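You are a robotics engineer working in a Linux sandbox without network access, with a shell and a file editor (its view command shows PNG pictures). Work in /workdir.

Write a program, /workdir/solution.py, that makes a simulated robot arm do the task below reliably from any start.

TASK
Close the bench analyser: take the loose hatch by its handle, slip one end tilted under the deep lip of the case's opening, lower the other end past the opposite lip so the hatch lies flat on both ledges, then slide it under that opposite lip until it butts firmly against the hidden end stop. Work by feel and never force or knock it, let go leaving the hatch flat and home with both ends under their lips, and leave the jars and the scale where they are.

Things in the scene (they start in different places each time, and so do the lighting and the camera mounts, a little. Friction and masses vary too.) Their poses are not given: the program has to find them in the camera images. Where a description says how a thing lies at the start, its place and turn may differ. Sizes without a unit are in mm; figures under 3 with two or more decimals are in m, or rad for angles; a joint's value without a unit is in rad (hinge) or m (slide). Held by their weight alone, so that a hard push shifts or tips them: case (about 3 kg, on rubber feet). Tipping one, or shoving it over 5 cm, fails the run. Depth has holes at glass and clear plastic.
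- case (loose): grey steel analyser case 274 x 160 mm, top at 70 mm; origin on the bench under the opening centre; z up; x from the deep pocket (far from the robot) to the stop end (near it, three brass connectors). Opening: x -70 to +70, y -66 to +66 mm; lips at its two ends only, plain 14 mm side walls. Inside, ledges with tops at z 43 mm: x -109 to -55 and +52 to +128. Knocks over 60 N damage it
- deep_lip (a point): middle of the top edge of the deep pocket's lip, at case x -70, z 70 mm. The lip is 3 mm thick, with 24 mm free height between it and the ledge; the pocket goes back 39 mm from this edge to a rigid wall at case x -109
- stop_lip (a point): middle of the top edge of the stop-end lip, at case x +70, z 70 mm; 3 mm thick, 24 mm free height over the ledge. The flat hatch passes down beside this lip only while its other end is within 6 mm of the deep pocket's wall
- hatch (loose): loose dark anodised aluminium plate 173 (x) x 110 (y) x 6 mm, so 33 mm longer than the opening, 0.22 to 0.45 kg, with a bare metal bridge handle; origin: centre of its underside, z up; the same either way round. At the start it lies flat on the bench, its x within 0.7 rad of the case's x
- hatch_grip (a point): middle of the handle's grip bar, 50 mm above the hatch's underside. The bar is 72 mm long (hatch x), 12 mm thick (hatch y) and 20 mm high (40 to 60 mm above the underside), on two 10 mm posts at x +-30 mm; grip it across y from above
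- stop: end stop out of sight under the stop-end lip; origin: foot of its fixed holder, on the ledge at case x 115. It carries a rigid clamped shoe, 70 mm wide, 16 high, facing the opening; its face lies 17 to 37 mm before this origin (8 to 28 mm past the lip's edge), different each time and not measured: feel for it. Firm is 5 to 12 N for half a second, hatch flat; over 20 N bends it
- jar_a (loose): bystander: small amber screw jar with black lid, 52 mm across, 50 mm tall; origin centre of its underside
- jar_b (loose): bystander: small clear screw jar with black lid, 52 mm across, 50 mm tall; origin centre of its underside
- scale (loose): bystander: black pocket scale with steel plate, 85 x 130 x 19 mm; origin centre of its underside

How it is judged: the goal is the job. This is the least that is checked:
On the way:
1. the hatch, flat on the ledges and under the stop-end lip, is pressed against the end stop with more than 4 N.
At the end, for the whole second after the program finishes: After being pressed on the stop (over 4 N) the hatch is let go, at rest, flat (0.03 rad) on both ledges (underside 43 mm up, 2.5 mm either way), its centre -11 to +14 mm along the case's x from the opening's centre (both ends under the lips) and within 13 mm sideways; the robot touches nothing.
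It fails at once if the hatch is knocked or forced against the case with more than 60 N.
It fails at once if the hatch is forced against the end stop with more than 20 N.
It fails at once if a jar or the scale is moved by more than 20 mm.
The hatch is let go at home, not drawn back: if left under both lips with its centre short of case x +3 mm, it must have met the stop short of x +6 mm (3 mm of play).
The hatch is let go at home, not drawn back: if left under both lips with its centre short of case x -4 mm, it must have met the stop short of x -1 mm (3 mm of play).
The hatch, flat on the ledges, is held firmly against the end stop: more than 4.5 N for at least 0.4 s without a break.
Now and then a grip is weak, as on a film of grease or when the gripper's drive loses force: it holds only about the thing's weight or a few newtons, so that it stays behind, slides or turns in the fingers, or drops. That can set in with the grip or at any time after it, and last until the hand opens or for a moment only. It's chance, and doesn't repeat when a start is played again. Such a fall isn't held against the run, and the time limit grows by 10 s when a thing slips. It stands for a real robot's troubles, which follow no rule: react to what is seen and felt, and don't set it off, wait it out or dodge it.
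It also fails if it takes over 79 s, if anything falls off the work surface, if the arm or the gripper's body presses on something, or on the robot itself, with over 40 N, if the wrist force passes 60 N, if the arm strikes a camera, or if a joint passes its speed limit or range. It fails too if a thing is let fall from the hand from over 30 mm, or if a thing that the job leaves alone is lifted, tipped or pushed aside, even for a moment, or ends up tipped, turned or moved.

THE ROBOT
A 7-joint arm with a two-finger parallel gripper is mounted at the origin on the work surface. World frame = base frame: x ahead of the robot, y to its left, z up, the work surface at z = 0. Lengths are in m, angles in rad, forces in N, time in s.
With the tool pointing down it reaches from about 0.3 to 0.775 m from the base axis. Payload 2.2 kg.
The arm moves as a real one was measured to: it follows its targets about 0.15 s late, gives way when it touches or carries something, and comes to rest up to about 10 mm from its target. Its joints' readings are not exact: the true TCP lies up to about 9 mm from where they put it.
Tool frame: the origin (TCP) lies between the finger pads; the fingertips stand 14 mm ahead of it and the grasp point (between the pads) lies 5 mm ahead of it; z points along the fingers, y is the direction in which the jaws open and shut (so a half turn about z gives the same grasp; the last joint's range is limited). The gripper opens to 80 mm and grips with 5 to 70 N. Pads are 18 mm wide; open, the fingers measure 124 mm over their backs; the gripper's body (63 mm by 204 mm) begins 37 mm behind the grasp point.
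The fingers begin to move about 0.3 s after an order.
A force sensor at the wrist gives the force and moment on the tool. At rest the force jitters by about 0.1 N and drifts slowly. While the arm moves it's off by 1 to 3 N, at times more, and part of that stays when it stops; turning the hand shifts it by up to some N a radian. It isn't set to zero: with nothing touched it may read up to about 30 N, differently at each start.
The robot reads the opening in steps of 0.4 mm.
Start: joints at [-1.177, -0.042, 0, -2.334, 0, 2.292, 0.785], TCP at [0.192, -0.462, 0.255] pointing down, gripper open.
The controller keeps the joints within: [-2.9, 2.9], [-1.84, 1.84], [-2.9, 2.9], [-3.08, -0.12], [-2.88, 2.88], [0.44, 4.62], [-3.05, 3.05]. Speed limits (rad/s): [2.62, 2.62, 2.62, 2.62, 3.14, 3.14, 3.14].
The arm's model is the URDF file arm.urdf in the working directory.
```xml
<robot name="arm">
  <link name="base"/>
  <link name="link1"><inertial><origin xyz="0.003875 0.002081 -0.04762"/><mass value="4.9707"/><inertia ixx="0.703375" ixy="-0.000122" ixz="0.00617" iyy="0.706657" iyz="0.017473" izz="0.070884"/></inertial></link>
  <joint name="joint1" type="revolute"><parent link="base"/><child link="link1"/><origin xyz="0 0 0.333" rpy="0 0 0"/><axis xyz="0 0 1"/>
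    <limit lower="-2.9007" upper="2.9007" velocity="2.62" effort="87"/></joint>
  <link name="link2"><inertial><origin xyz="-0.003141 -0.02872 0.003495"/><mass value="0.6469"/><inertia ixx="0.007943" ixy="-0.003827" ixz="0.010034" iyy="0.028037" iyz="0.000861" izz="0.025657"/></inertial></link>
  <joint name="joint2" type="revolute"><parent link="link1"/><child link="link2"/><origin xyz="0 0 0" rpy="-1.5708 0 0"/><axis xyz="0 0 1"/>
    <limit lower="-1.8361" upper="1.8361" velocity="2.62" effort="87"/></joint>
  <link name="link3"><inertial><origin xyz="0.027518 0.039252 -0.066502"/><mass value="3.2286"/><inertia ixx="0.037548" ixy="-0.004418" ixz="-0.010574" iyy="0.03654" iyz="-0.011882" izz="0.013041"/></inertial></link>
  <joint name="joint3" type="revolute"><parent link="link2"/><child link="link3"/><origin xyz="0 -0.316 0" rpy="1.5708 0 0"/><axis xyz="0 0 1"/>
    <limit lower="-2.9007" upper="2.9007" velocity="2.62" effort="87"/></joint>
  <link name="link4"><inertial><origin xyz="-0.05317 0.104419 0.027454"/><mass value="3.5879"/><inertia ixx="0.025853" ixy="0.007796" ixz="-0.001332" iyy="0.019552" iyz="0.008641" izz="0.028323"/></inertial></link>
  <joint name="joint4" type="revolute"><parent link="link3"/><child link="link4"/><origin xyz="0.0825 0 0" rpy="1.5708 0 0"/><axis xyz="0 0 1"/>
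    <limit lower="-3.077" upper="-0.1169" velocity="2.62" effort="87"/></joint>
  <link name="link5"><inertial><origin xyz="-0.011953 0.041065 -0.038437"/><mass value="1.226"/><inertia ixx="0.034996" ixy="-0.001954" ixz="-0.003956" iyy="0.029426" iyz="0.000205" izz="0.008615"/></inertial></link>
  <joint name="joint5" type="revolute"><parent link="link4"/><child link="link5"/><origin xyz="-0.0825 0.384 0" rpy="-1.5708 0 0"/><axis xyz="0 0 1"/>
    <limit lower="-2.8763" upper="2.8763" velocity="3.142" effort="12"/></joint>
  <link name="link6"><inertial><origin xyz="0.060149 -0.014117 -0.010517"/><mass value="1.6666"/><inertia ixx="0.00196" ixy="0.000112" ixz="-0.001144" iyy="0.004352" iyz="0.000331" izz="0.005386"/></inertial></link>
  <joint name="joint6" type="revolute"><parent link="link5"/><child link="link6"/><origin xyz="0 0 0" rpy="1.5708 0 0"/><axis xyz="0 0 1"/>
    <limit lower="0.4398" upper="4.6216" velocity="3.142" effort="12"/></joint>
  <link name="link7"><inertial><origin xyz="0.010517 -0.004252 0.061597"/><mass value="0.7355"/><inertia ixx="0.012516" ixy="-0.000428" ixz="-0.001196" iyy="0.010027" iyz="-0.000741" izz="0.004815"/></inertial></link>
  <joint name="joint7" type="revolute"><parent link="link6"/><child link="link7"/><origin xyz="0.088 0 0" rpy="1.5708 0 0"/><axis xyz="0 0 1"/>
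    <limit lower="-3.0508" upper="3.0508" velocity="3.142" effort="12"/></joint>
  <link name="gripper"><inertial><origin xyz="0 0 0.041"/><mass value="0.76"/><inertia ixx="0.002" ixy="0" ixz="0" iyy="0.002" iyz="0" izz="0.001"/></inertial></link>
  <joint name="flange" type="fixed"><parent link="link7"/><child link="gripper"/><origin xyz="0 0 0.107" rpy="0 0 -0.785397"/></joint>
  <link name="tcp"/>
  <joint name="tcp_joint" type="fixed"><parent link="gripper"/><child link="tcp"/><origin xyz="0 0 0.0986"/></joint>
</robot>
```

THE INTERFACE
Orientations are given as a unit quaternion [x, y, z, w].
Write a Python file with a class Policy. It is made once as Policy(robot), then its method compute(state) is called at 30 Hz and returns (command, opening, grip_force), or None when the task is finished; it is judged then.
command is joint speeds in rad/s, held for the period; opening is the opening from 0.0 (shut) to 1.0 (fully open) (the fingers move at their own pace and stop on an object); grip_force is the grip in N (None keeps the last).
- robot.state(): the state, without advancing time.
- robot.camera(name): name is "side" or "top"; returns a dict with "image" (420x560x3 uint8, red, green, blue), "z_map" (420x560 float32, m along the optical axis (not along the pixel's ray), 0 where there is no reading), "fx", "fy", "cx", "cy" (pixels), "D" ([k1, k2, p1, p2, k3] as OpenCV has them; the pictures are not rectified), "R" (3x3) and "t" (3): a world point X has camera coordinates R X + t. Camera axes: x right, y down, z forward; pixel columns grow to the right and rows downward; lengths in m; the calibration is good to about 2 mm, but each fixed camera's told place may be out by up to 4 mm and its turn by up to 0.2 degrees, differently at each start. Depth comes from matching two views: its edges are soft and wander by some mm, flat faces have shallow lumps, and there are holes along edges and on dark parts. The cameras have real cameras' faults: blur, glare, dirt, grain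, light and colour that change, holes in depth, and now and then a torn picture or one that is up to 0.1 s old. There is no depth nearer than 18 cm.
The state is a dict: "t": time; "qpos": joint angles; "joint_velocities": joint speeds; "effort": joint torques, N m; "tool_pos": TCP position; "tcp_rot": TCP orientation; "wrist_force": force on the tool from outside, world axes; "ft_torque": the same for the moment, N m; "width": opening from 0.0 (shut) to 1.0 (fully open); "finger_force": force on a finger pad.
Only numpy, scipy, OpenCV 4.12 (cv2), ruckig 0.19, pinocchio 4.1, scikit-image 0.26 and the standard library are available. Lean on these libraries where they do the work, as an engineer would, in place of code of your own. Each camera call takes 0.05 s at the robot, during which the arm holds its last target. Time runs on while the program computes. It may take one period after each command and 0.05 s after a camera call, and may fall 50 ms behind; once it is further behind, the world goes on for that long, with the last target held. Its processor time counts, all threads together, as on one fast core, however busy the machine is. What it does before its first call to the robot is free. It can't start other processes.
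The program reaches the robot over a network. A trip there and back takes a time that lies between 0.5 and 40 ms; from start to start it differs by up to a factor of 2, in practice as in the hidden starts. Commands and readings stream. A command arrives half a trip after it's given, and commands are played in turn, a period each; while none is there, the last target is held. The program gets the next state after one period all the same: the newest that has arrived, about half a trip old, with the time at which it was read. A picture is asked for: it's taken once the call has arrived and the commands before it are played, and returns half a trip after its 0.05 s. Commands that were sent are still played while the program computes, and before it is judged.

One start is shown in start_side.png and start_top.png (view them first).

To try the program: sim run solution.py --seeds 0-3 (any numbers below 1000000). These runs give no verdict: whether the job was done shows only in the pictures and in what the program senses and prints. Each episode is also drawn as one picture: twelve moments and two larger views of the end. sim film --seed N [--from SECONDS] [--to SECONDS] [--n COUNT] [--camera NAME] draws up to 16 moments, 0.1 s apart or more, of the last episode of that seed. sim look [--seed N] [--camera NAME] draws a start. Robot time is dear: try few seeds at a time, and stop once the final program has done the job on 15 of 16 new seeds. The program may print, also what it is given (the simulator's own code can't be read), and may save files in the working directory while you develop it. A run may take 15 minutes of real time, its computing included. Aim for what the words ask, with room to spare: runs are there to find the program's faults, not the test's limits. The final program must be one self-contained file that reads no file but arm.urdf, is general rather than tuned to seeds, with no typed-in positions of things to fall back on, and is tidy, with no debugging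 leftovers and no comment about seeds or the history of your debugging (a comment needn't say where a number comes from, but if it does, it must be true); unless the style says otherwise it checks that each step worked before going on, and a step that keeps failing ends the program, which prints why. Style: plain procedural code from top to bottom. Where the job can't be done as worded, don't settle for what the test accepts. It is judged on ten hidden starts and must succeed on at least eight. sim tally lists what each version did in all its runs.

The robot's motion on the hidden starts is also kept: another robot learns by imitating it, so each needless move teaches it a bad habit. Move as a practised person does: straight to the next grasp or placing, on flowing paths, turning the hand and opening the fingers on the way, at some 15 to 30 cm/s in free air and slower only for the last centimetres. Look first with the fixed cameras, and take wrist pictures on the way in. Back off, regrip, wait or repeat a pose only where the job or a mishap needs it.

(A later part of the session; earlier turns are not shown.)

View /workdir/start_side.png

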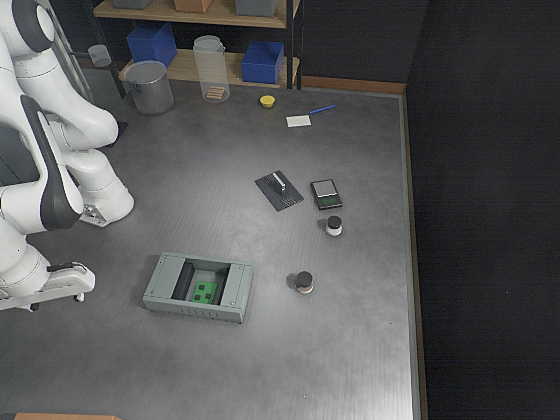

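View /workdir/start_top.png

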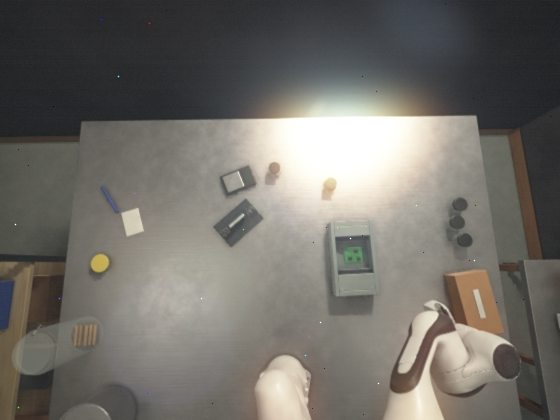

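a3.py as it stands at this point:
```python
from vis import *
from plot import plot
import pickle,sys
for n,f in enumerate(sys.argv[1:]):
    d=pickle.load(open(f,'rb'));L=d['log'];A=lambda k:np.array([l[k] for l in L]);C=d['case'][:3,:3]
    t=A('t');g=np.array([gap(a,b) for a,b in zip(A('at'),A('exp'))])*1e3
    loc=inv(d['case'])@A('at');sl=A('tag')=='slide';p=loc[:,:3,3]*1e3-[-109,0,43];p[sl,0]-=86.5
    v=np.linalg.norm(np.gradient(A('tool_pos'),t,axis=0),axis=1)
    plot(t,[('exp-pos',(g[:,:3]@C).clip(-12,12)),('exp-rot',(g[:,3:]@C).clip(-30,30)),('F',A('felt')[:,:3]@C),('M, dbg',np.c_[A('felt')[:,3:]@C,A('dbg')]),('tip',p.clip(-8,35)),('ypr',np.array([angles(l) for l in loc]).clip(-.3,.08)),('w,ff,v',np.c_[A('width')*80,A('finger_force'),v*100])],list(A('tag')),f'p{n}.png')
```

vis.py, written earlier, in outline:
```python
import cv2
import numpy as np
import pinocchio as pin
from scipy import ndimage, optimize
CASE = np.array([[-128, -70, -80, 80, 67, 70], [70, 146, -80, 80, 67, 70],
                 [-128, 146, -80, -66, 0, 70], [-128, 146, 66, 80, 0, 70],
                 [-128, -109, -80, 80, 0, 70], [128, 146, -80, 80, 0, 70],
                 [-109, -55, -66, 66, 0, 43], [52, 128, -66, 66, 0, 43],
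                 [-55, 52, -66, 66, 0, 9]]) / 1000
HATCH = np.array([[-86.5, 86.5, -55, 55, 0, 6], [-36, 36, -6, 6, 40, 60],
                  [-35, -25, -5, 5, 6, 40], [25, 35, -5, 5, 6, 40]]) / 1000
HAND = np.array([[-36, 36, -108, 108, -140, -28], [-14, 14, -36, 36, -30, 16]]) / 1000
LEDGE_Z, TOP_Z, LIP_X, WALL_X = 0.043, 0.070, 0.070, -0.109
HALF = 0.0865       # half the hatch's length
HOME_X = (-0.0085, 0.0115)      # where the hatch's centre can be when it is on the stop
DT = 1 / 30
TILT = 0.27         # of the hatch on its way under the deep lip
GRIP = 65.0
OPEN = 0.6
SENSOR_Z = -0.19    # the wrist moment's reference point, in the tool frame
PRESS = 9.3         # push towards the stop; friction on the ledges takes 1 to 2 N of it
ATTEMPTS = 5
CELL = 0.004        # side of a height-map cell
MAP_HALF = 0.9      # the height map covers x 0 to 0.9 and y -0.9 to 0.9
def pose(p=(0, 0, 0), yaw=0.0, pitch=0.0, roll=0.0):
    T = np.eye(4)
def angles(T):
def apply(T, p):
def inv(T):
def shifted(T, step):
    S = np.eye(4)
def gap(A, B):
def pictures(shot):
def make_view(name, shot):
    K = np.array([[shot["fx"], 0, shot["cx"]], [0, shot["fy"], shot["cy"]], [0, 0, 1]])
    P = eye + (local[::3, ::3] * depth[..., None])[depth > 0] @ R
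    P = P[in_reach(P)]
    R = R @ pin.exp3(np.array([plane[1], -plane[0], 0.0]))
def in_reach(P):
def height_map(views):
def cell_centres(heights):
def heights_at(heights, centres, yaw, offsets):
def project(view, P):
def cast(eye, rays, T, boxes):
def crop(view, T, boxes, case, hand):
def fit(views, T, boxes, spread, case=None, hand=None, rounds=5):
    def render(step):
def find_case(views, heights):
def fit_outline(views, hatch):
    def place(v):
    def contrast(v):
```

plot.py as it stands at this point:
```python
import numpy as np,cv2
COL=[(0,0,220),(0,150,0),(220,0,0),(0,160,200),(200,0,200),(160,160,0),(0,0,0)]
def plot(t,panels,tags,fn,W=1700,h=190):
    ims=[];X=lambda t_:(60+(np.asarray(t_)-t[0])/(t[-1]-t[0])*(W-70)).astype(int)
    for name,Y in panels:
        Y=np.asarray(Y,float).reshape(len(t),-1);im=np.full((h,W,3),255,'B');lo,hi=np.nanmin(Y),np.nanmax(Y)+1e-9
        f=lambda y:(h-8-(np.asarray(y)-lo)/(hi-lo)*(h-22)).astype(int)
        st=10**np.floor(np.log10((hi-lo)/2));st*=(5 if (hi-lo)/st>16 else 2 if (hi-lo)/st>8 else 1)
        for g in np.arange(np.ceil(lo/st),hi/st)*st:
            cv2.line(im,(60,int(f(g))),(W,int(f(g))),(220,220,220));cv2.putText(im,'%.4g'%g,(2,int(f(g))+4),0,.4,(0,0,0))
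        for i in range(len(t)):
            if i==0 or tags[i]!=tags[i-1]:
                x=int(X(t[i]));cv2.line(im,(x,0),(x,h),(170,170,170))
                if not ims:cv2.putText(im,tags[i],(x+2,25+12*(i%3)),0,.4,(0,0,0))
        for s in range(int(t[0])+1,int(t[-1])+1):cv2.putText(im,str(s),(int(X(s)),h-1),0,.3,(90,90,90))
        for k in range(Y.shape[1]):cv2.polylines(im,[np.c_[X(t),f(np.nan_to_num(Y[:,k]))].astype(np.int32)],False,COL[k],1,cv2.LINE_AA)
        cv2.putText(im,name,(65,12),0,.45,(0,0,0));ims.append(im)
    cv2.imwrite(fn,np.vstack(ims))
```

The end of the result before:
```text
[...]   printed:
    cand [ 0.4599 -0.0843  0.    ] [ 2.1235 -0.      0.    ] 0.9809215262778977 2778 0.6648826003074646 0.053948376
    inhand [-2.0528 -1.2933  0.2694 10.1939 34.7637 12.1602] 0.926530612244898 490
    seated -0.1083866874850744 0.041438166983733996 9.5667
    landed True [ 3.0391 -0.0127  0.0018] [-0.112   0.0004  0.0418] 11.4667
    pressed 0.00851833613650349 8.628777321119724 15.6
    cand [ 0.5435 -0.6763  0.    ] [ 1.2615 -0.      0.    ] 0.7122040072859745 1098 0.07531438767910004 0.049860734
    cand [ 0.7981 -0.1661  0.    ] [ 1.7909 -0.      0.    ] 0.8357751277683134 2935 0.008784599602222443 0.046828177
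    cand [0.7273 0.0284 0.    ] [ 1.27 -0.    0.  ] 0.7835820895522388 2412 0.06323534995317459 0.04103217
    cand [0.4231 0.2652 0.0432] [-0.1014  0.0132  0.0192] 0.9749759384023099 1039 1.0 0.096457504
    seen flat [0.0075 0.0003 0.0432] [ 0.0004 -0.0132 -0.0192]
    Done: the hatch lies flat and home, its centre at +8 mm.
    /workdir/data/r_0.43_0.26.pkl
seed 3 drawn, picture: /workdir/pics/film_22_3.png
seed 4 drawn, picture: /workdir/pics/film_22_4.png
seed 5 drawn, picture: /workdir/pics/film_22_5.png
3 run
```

```bash
cd /workdir; python3 a3.py data/r_0.52_0.27.pkl data/r_0.43_0.26.pkl
```

View /workdir/p0.png

View /workdir/p1.png

View /workdir/pics/film_22_3.png

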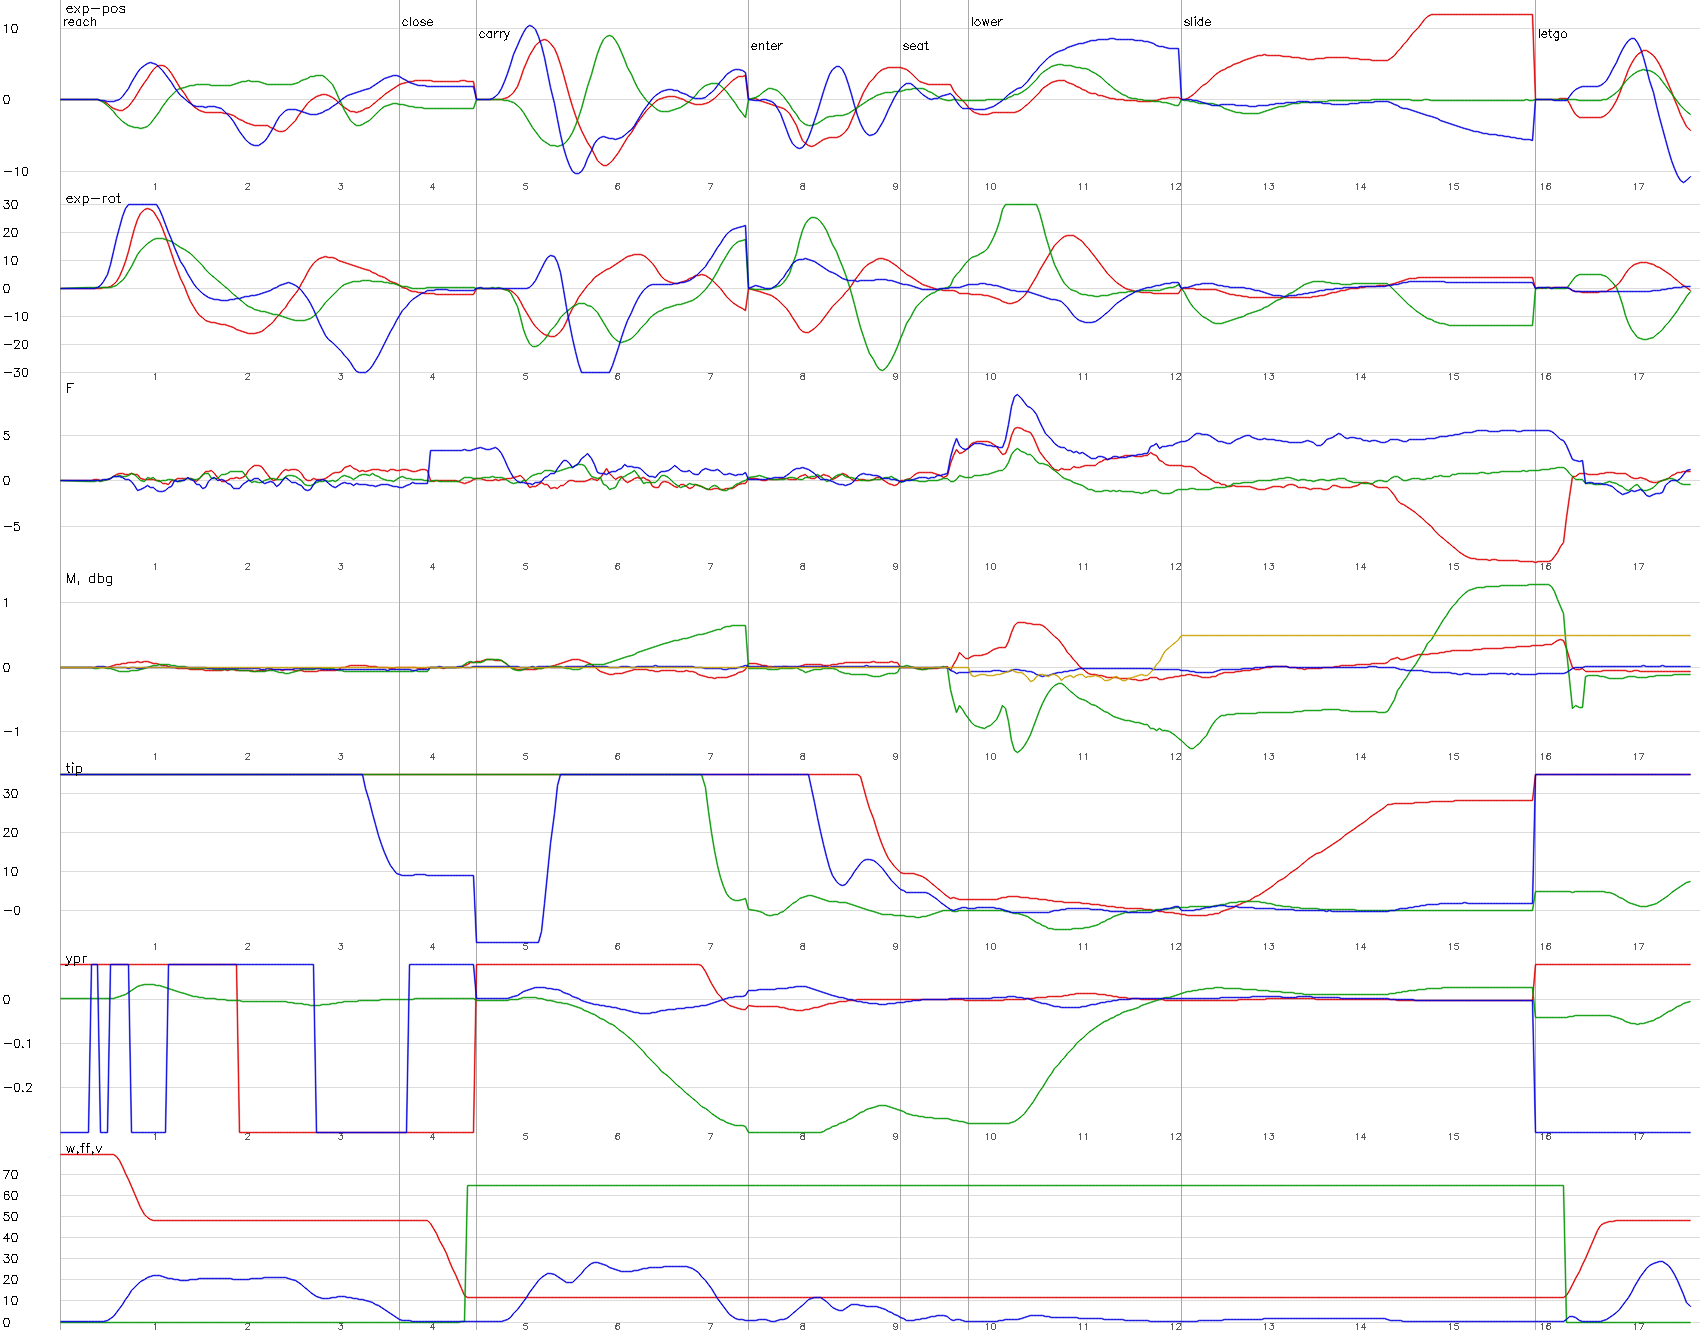

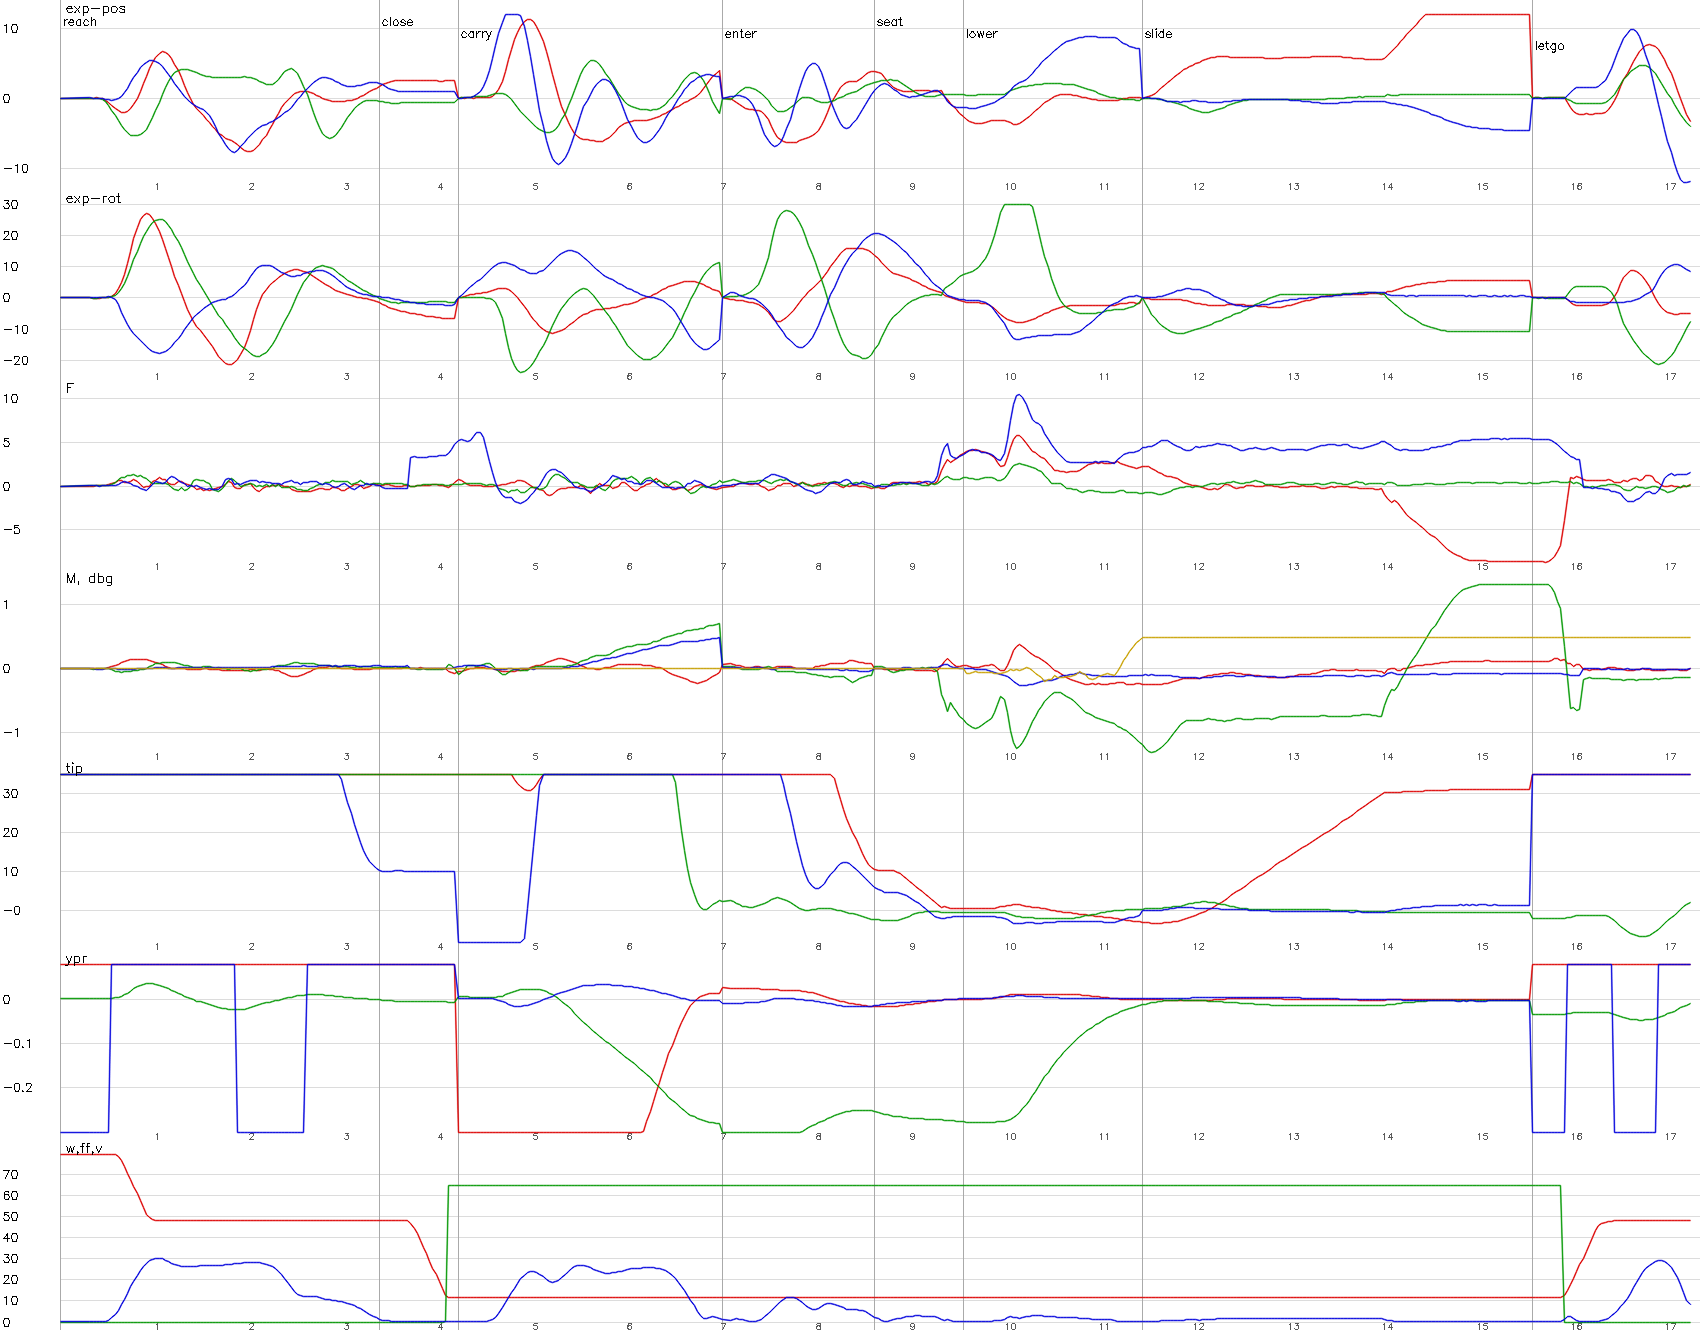

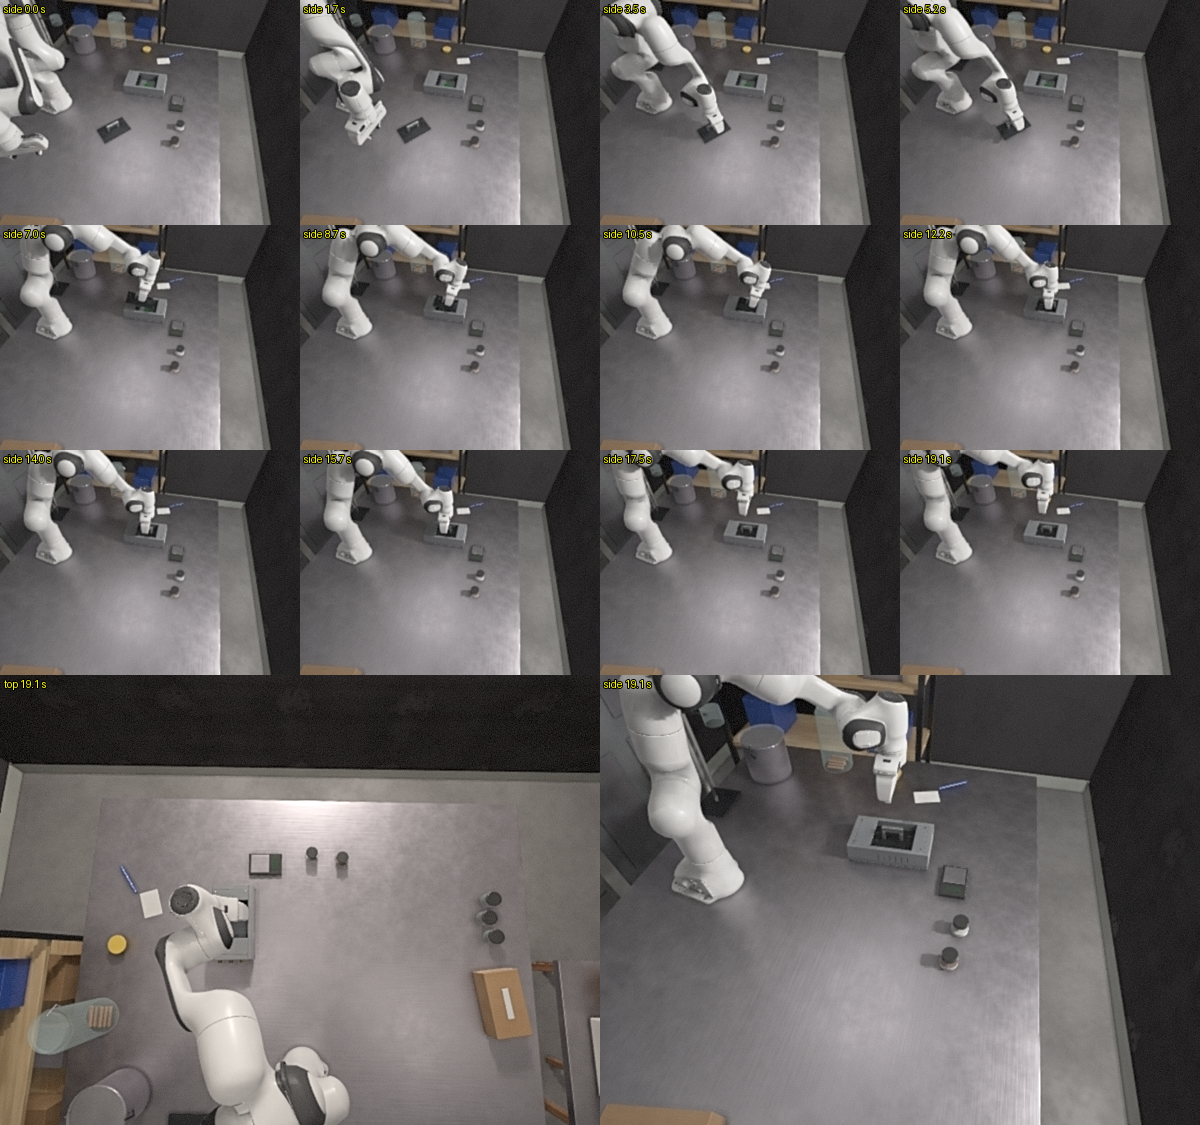

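```bash
cd /workdir; cat > a4.py <<'E'
from vis import *
from plot import plot
import pickle,glob
np.set_printoptions(precision=3,suppress=True,linewidth=200)
for f in glob.glob('data/r_*'):
    L=pickle.load(open(f,'rb'))['log'];s=[l for l in L if l['tag']=='slide'];print(np.array([l['trim'] for l in s])[::25])
m=pin.buildModelFromUrdf('arm.urdf');D=m.createData();fid=m.getFrameId('tcp')
def fk(q):
    J=pin.computeFrameJacobian(m,D,q,fid,pin.LOCAL_WORLD_ALIGNED);return pin.updateFramePlacement(m,D,fid).homogeneous,J
logs=[pickle.load(open(f,'rb'))['log'] for f in sorted(glob.glob('data/e_*'))]
for dl in (1,2,3,4):
  X=[];Y=[];V=[];TT=[]
  for L in logs:
    for i in range(15,len(L)-1):
        l=L[i]
        if l['tag'] not in('reach','settle','carry','hover','enter'):continue
        q=l['qpos'];qc=L[i-dl]['qc'];T,J=fk(q);dx=gap(T,fk(qc)[0]);v=(L[i+1]['qpos']-L[i-1]['qpos'])*15;tw=J@v
        X.append(np.c_[np.diag(qc-q),J[:3].T@dx[:3],J[3:].T@dx[3:],-np.diag(v),-J[:3].T@tw[:3],-J[3:].T@tw[3:]])
        Y.append(l['effort']-pin.computeGeneralizedGravity(m,D,q));V.append(v);TT.append(l['tag'])
  X=np.array(X);Y=np.array(Y);V=np.array(V);k=np.linalg.lstsq(X.reshape(-1,X.shape[2]),Y.ravel(),rcond=None)[0]
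  print(dl,k,(X@k-Y).std(0),Y.std(0))
r=np.array(TT)=='reach'
for j in range(7):
    print(j,[round(float(np.median((Y[:,j]*np.sign(V[:,j]))[r&(abs(V[:,j])>a)&(abs(V[:,j])<b)])),2) for a,b in((.005,.03),(.03,.1),(.1,.3),(.3,2))])
E
python3 a4.py 2>/dev/null
```

```text
[[ 0.003 -0.003  0.003 -0.005 -0.045 -0.004]
 [ 0.003 -0.001  0.003 -0.002 -0.025 -0.003]
 [ 0.003  0.001  0.003  0.004 -0.022 -0.007]
 [ 0.003  0.001  0.003  0.002 -0.022 -0.005]
 [ 0.003  0.001  0.003 -0.007  0.003 -0.001]]
[[ 0.003 -0.003  0.005 -0.001 -0.043 -0.006]
 [ 0.003 -0.     0.005  0.003 -0.025 -0.003]
 [ 0.003  0.     0.005  0.009 -0.022 -0.006]
 [ 0.003  0.     0.005  0.007 -0.025 -0.004]
 [ 0.003 -0.001  0.005  0.    -0.01  -0.003]]
[[ 0.003  0.002  0.006  0.012 -0.046 -0.002]
 [ 0.003  0.002  0.006  0.014 -0.027  0.003]
 [ 0.002  0.001  0.006  0.011 -0.025  0.004]
 [ 0.002 -0.001  0.006  0.012 -0.008  0.002]]
1 [ 40.814  41.661  45.084  22.294  34.239  28.865  13.3   488.49    2.527   8.123   8.314   8.69    6.292   5.153   5.599   1.971  47.941   0.868] [0.387 0.67  0.327 0.608 0.243 0.345 0.126] [1.232 1.96  0.943 0.969 0.833 0.791 0.332]
2 [ 39.51   55.041  51.288  24.289  35.66   31.159  12.738 565.21    4.067   6.91   10.179   8.148   6.482   4.522   5.478   1.493  38.342   0.898] [0.421 0.486 0.358 0.554 0.189 0.368 0.1  ] [1.232 1.96  0.943 0.969 0.833 0.791 0.332]
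3 [ 37.199  69.2    54.948  25.126  35.972  32.354  12.164 611.451   5.196   5.502  11.187   6.75    6.119   3.511   4.845   1.035  22.238   0.815] [0.485 0.307 0.429 0.515 0.18  0.394 0.087] [1.232 1.96  0.943 0.969 0.833 0.791 0.332]
4 [ 34.979  78.107  55.961  24.53   35.537  32.467  11.8   632.711   6.033   4.076  10.403   4.845   5.283   2.292   3.852   0.63    2.769   0.682] [0.537 0.326 0.49  0.515 0.203 0.42  0.083] [1.232 1.96  0.943 0.969 0.833 0.791 0.332]
0 [nan, 1.12, 1.15, 0.95]
1 [0.66, 0.81, 0.94, 0.99]
2 [0.65, 1.06, 0.94, 0.82]
3 [0.19, 1.27, 0.57, 0.9]
4 [0.81, 0.8, 0.88, 0.97]
5 [0.93, 0.87, 0.98, 1.1]
6 [0.37, 0.36, 0.39, 0.35]
```

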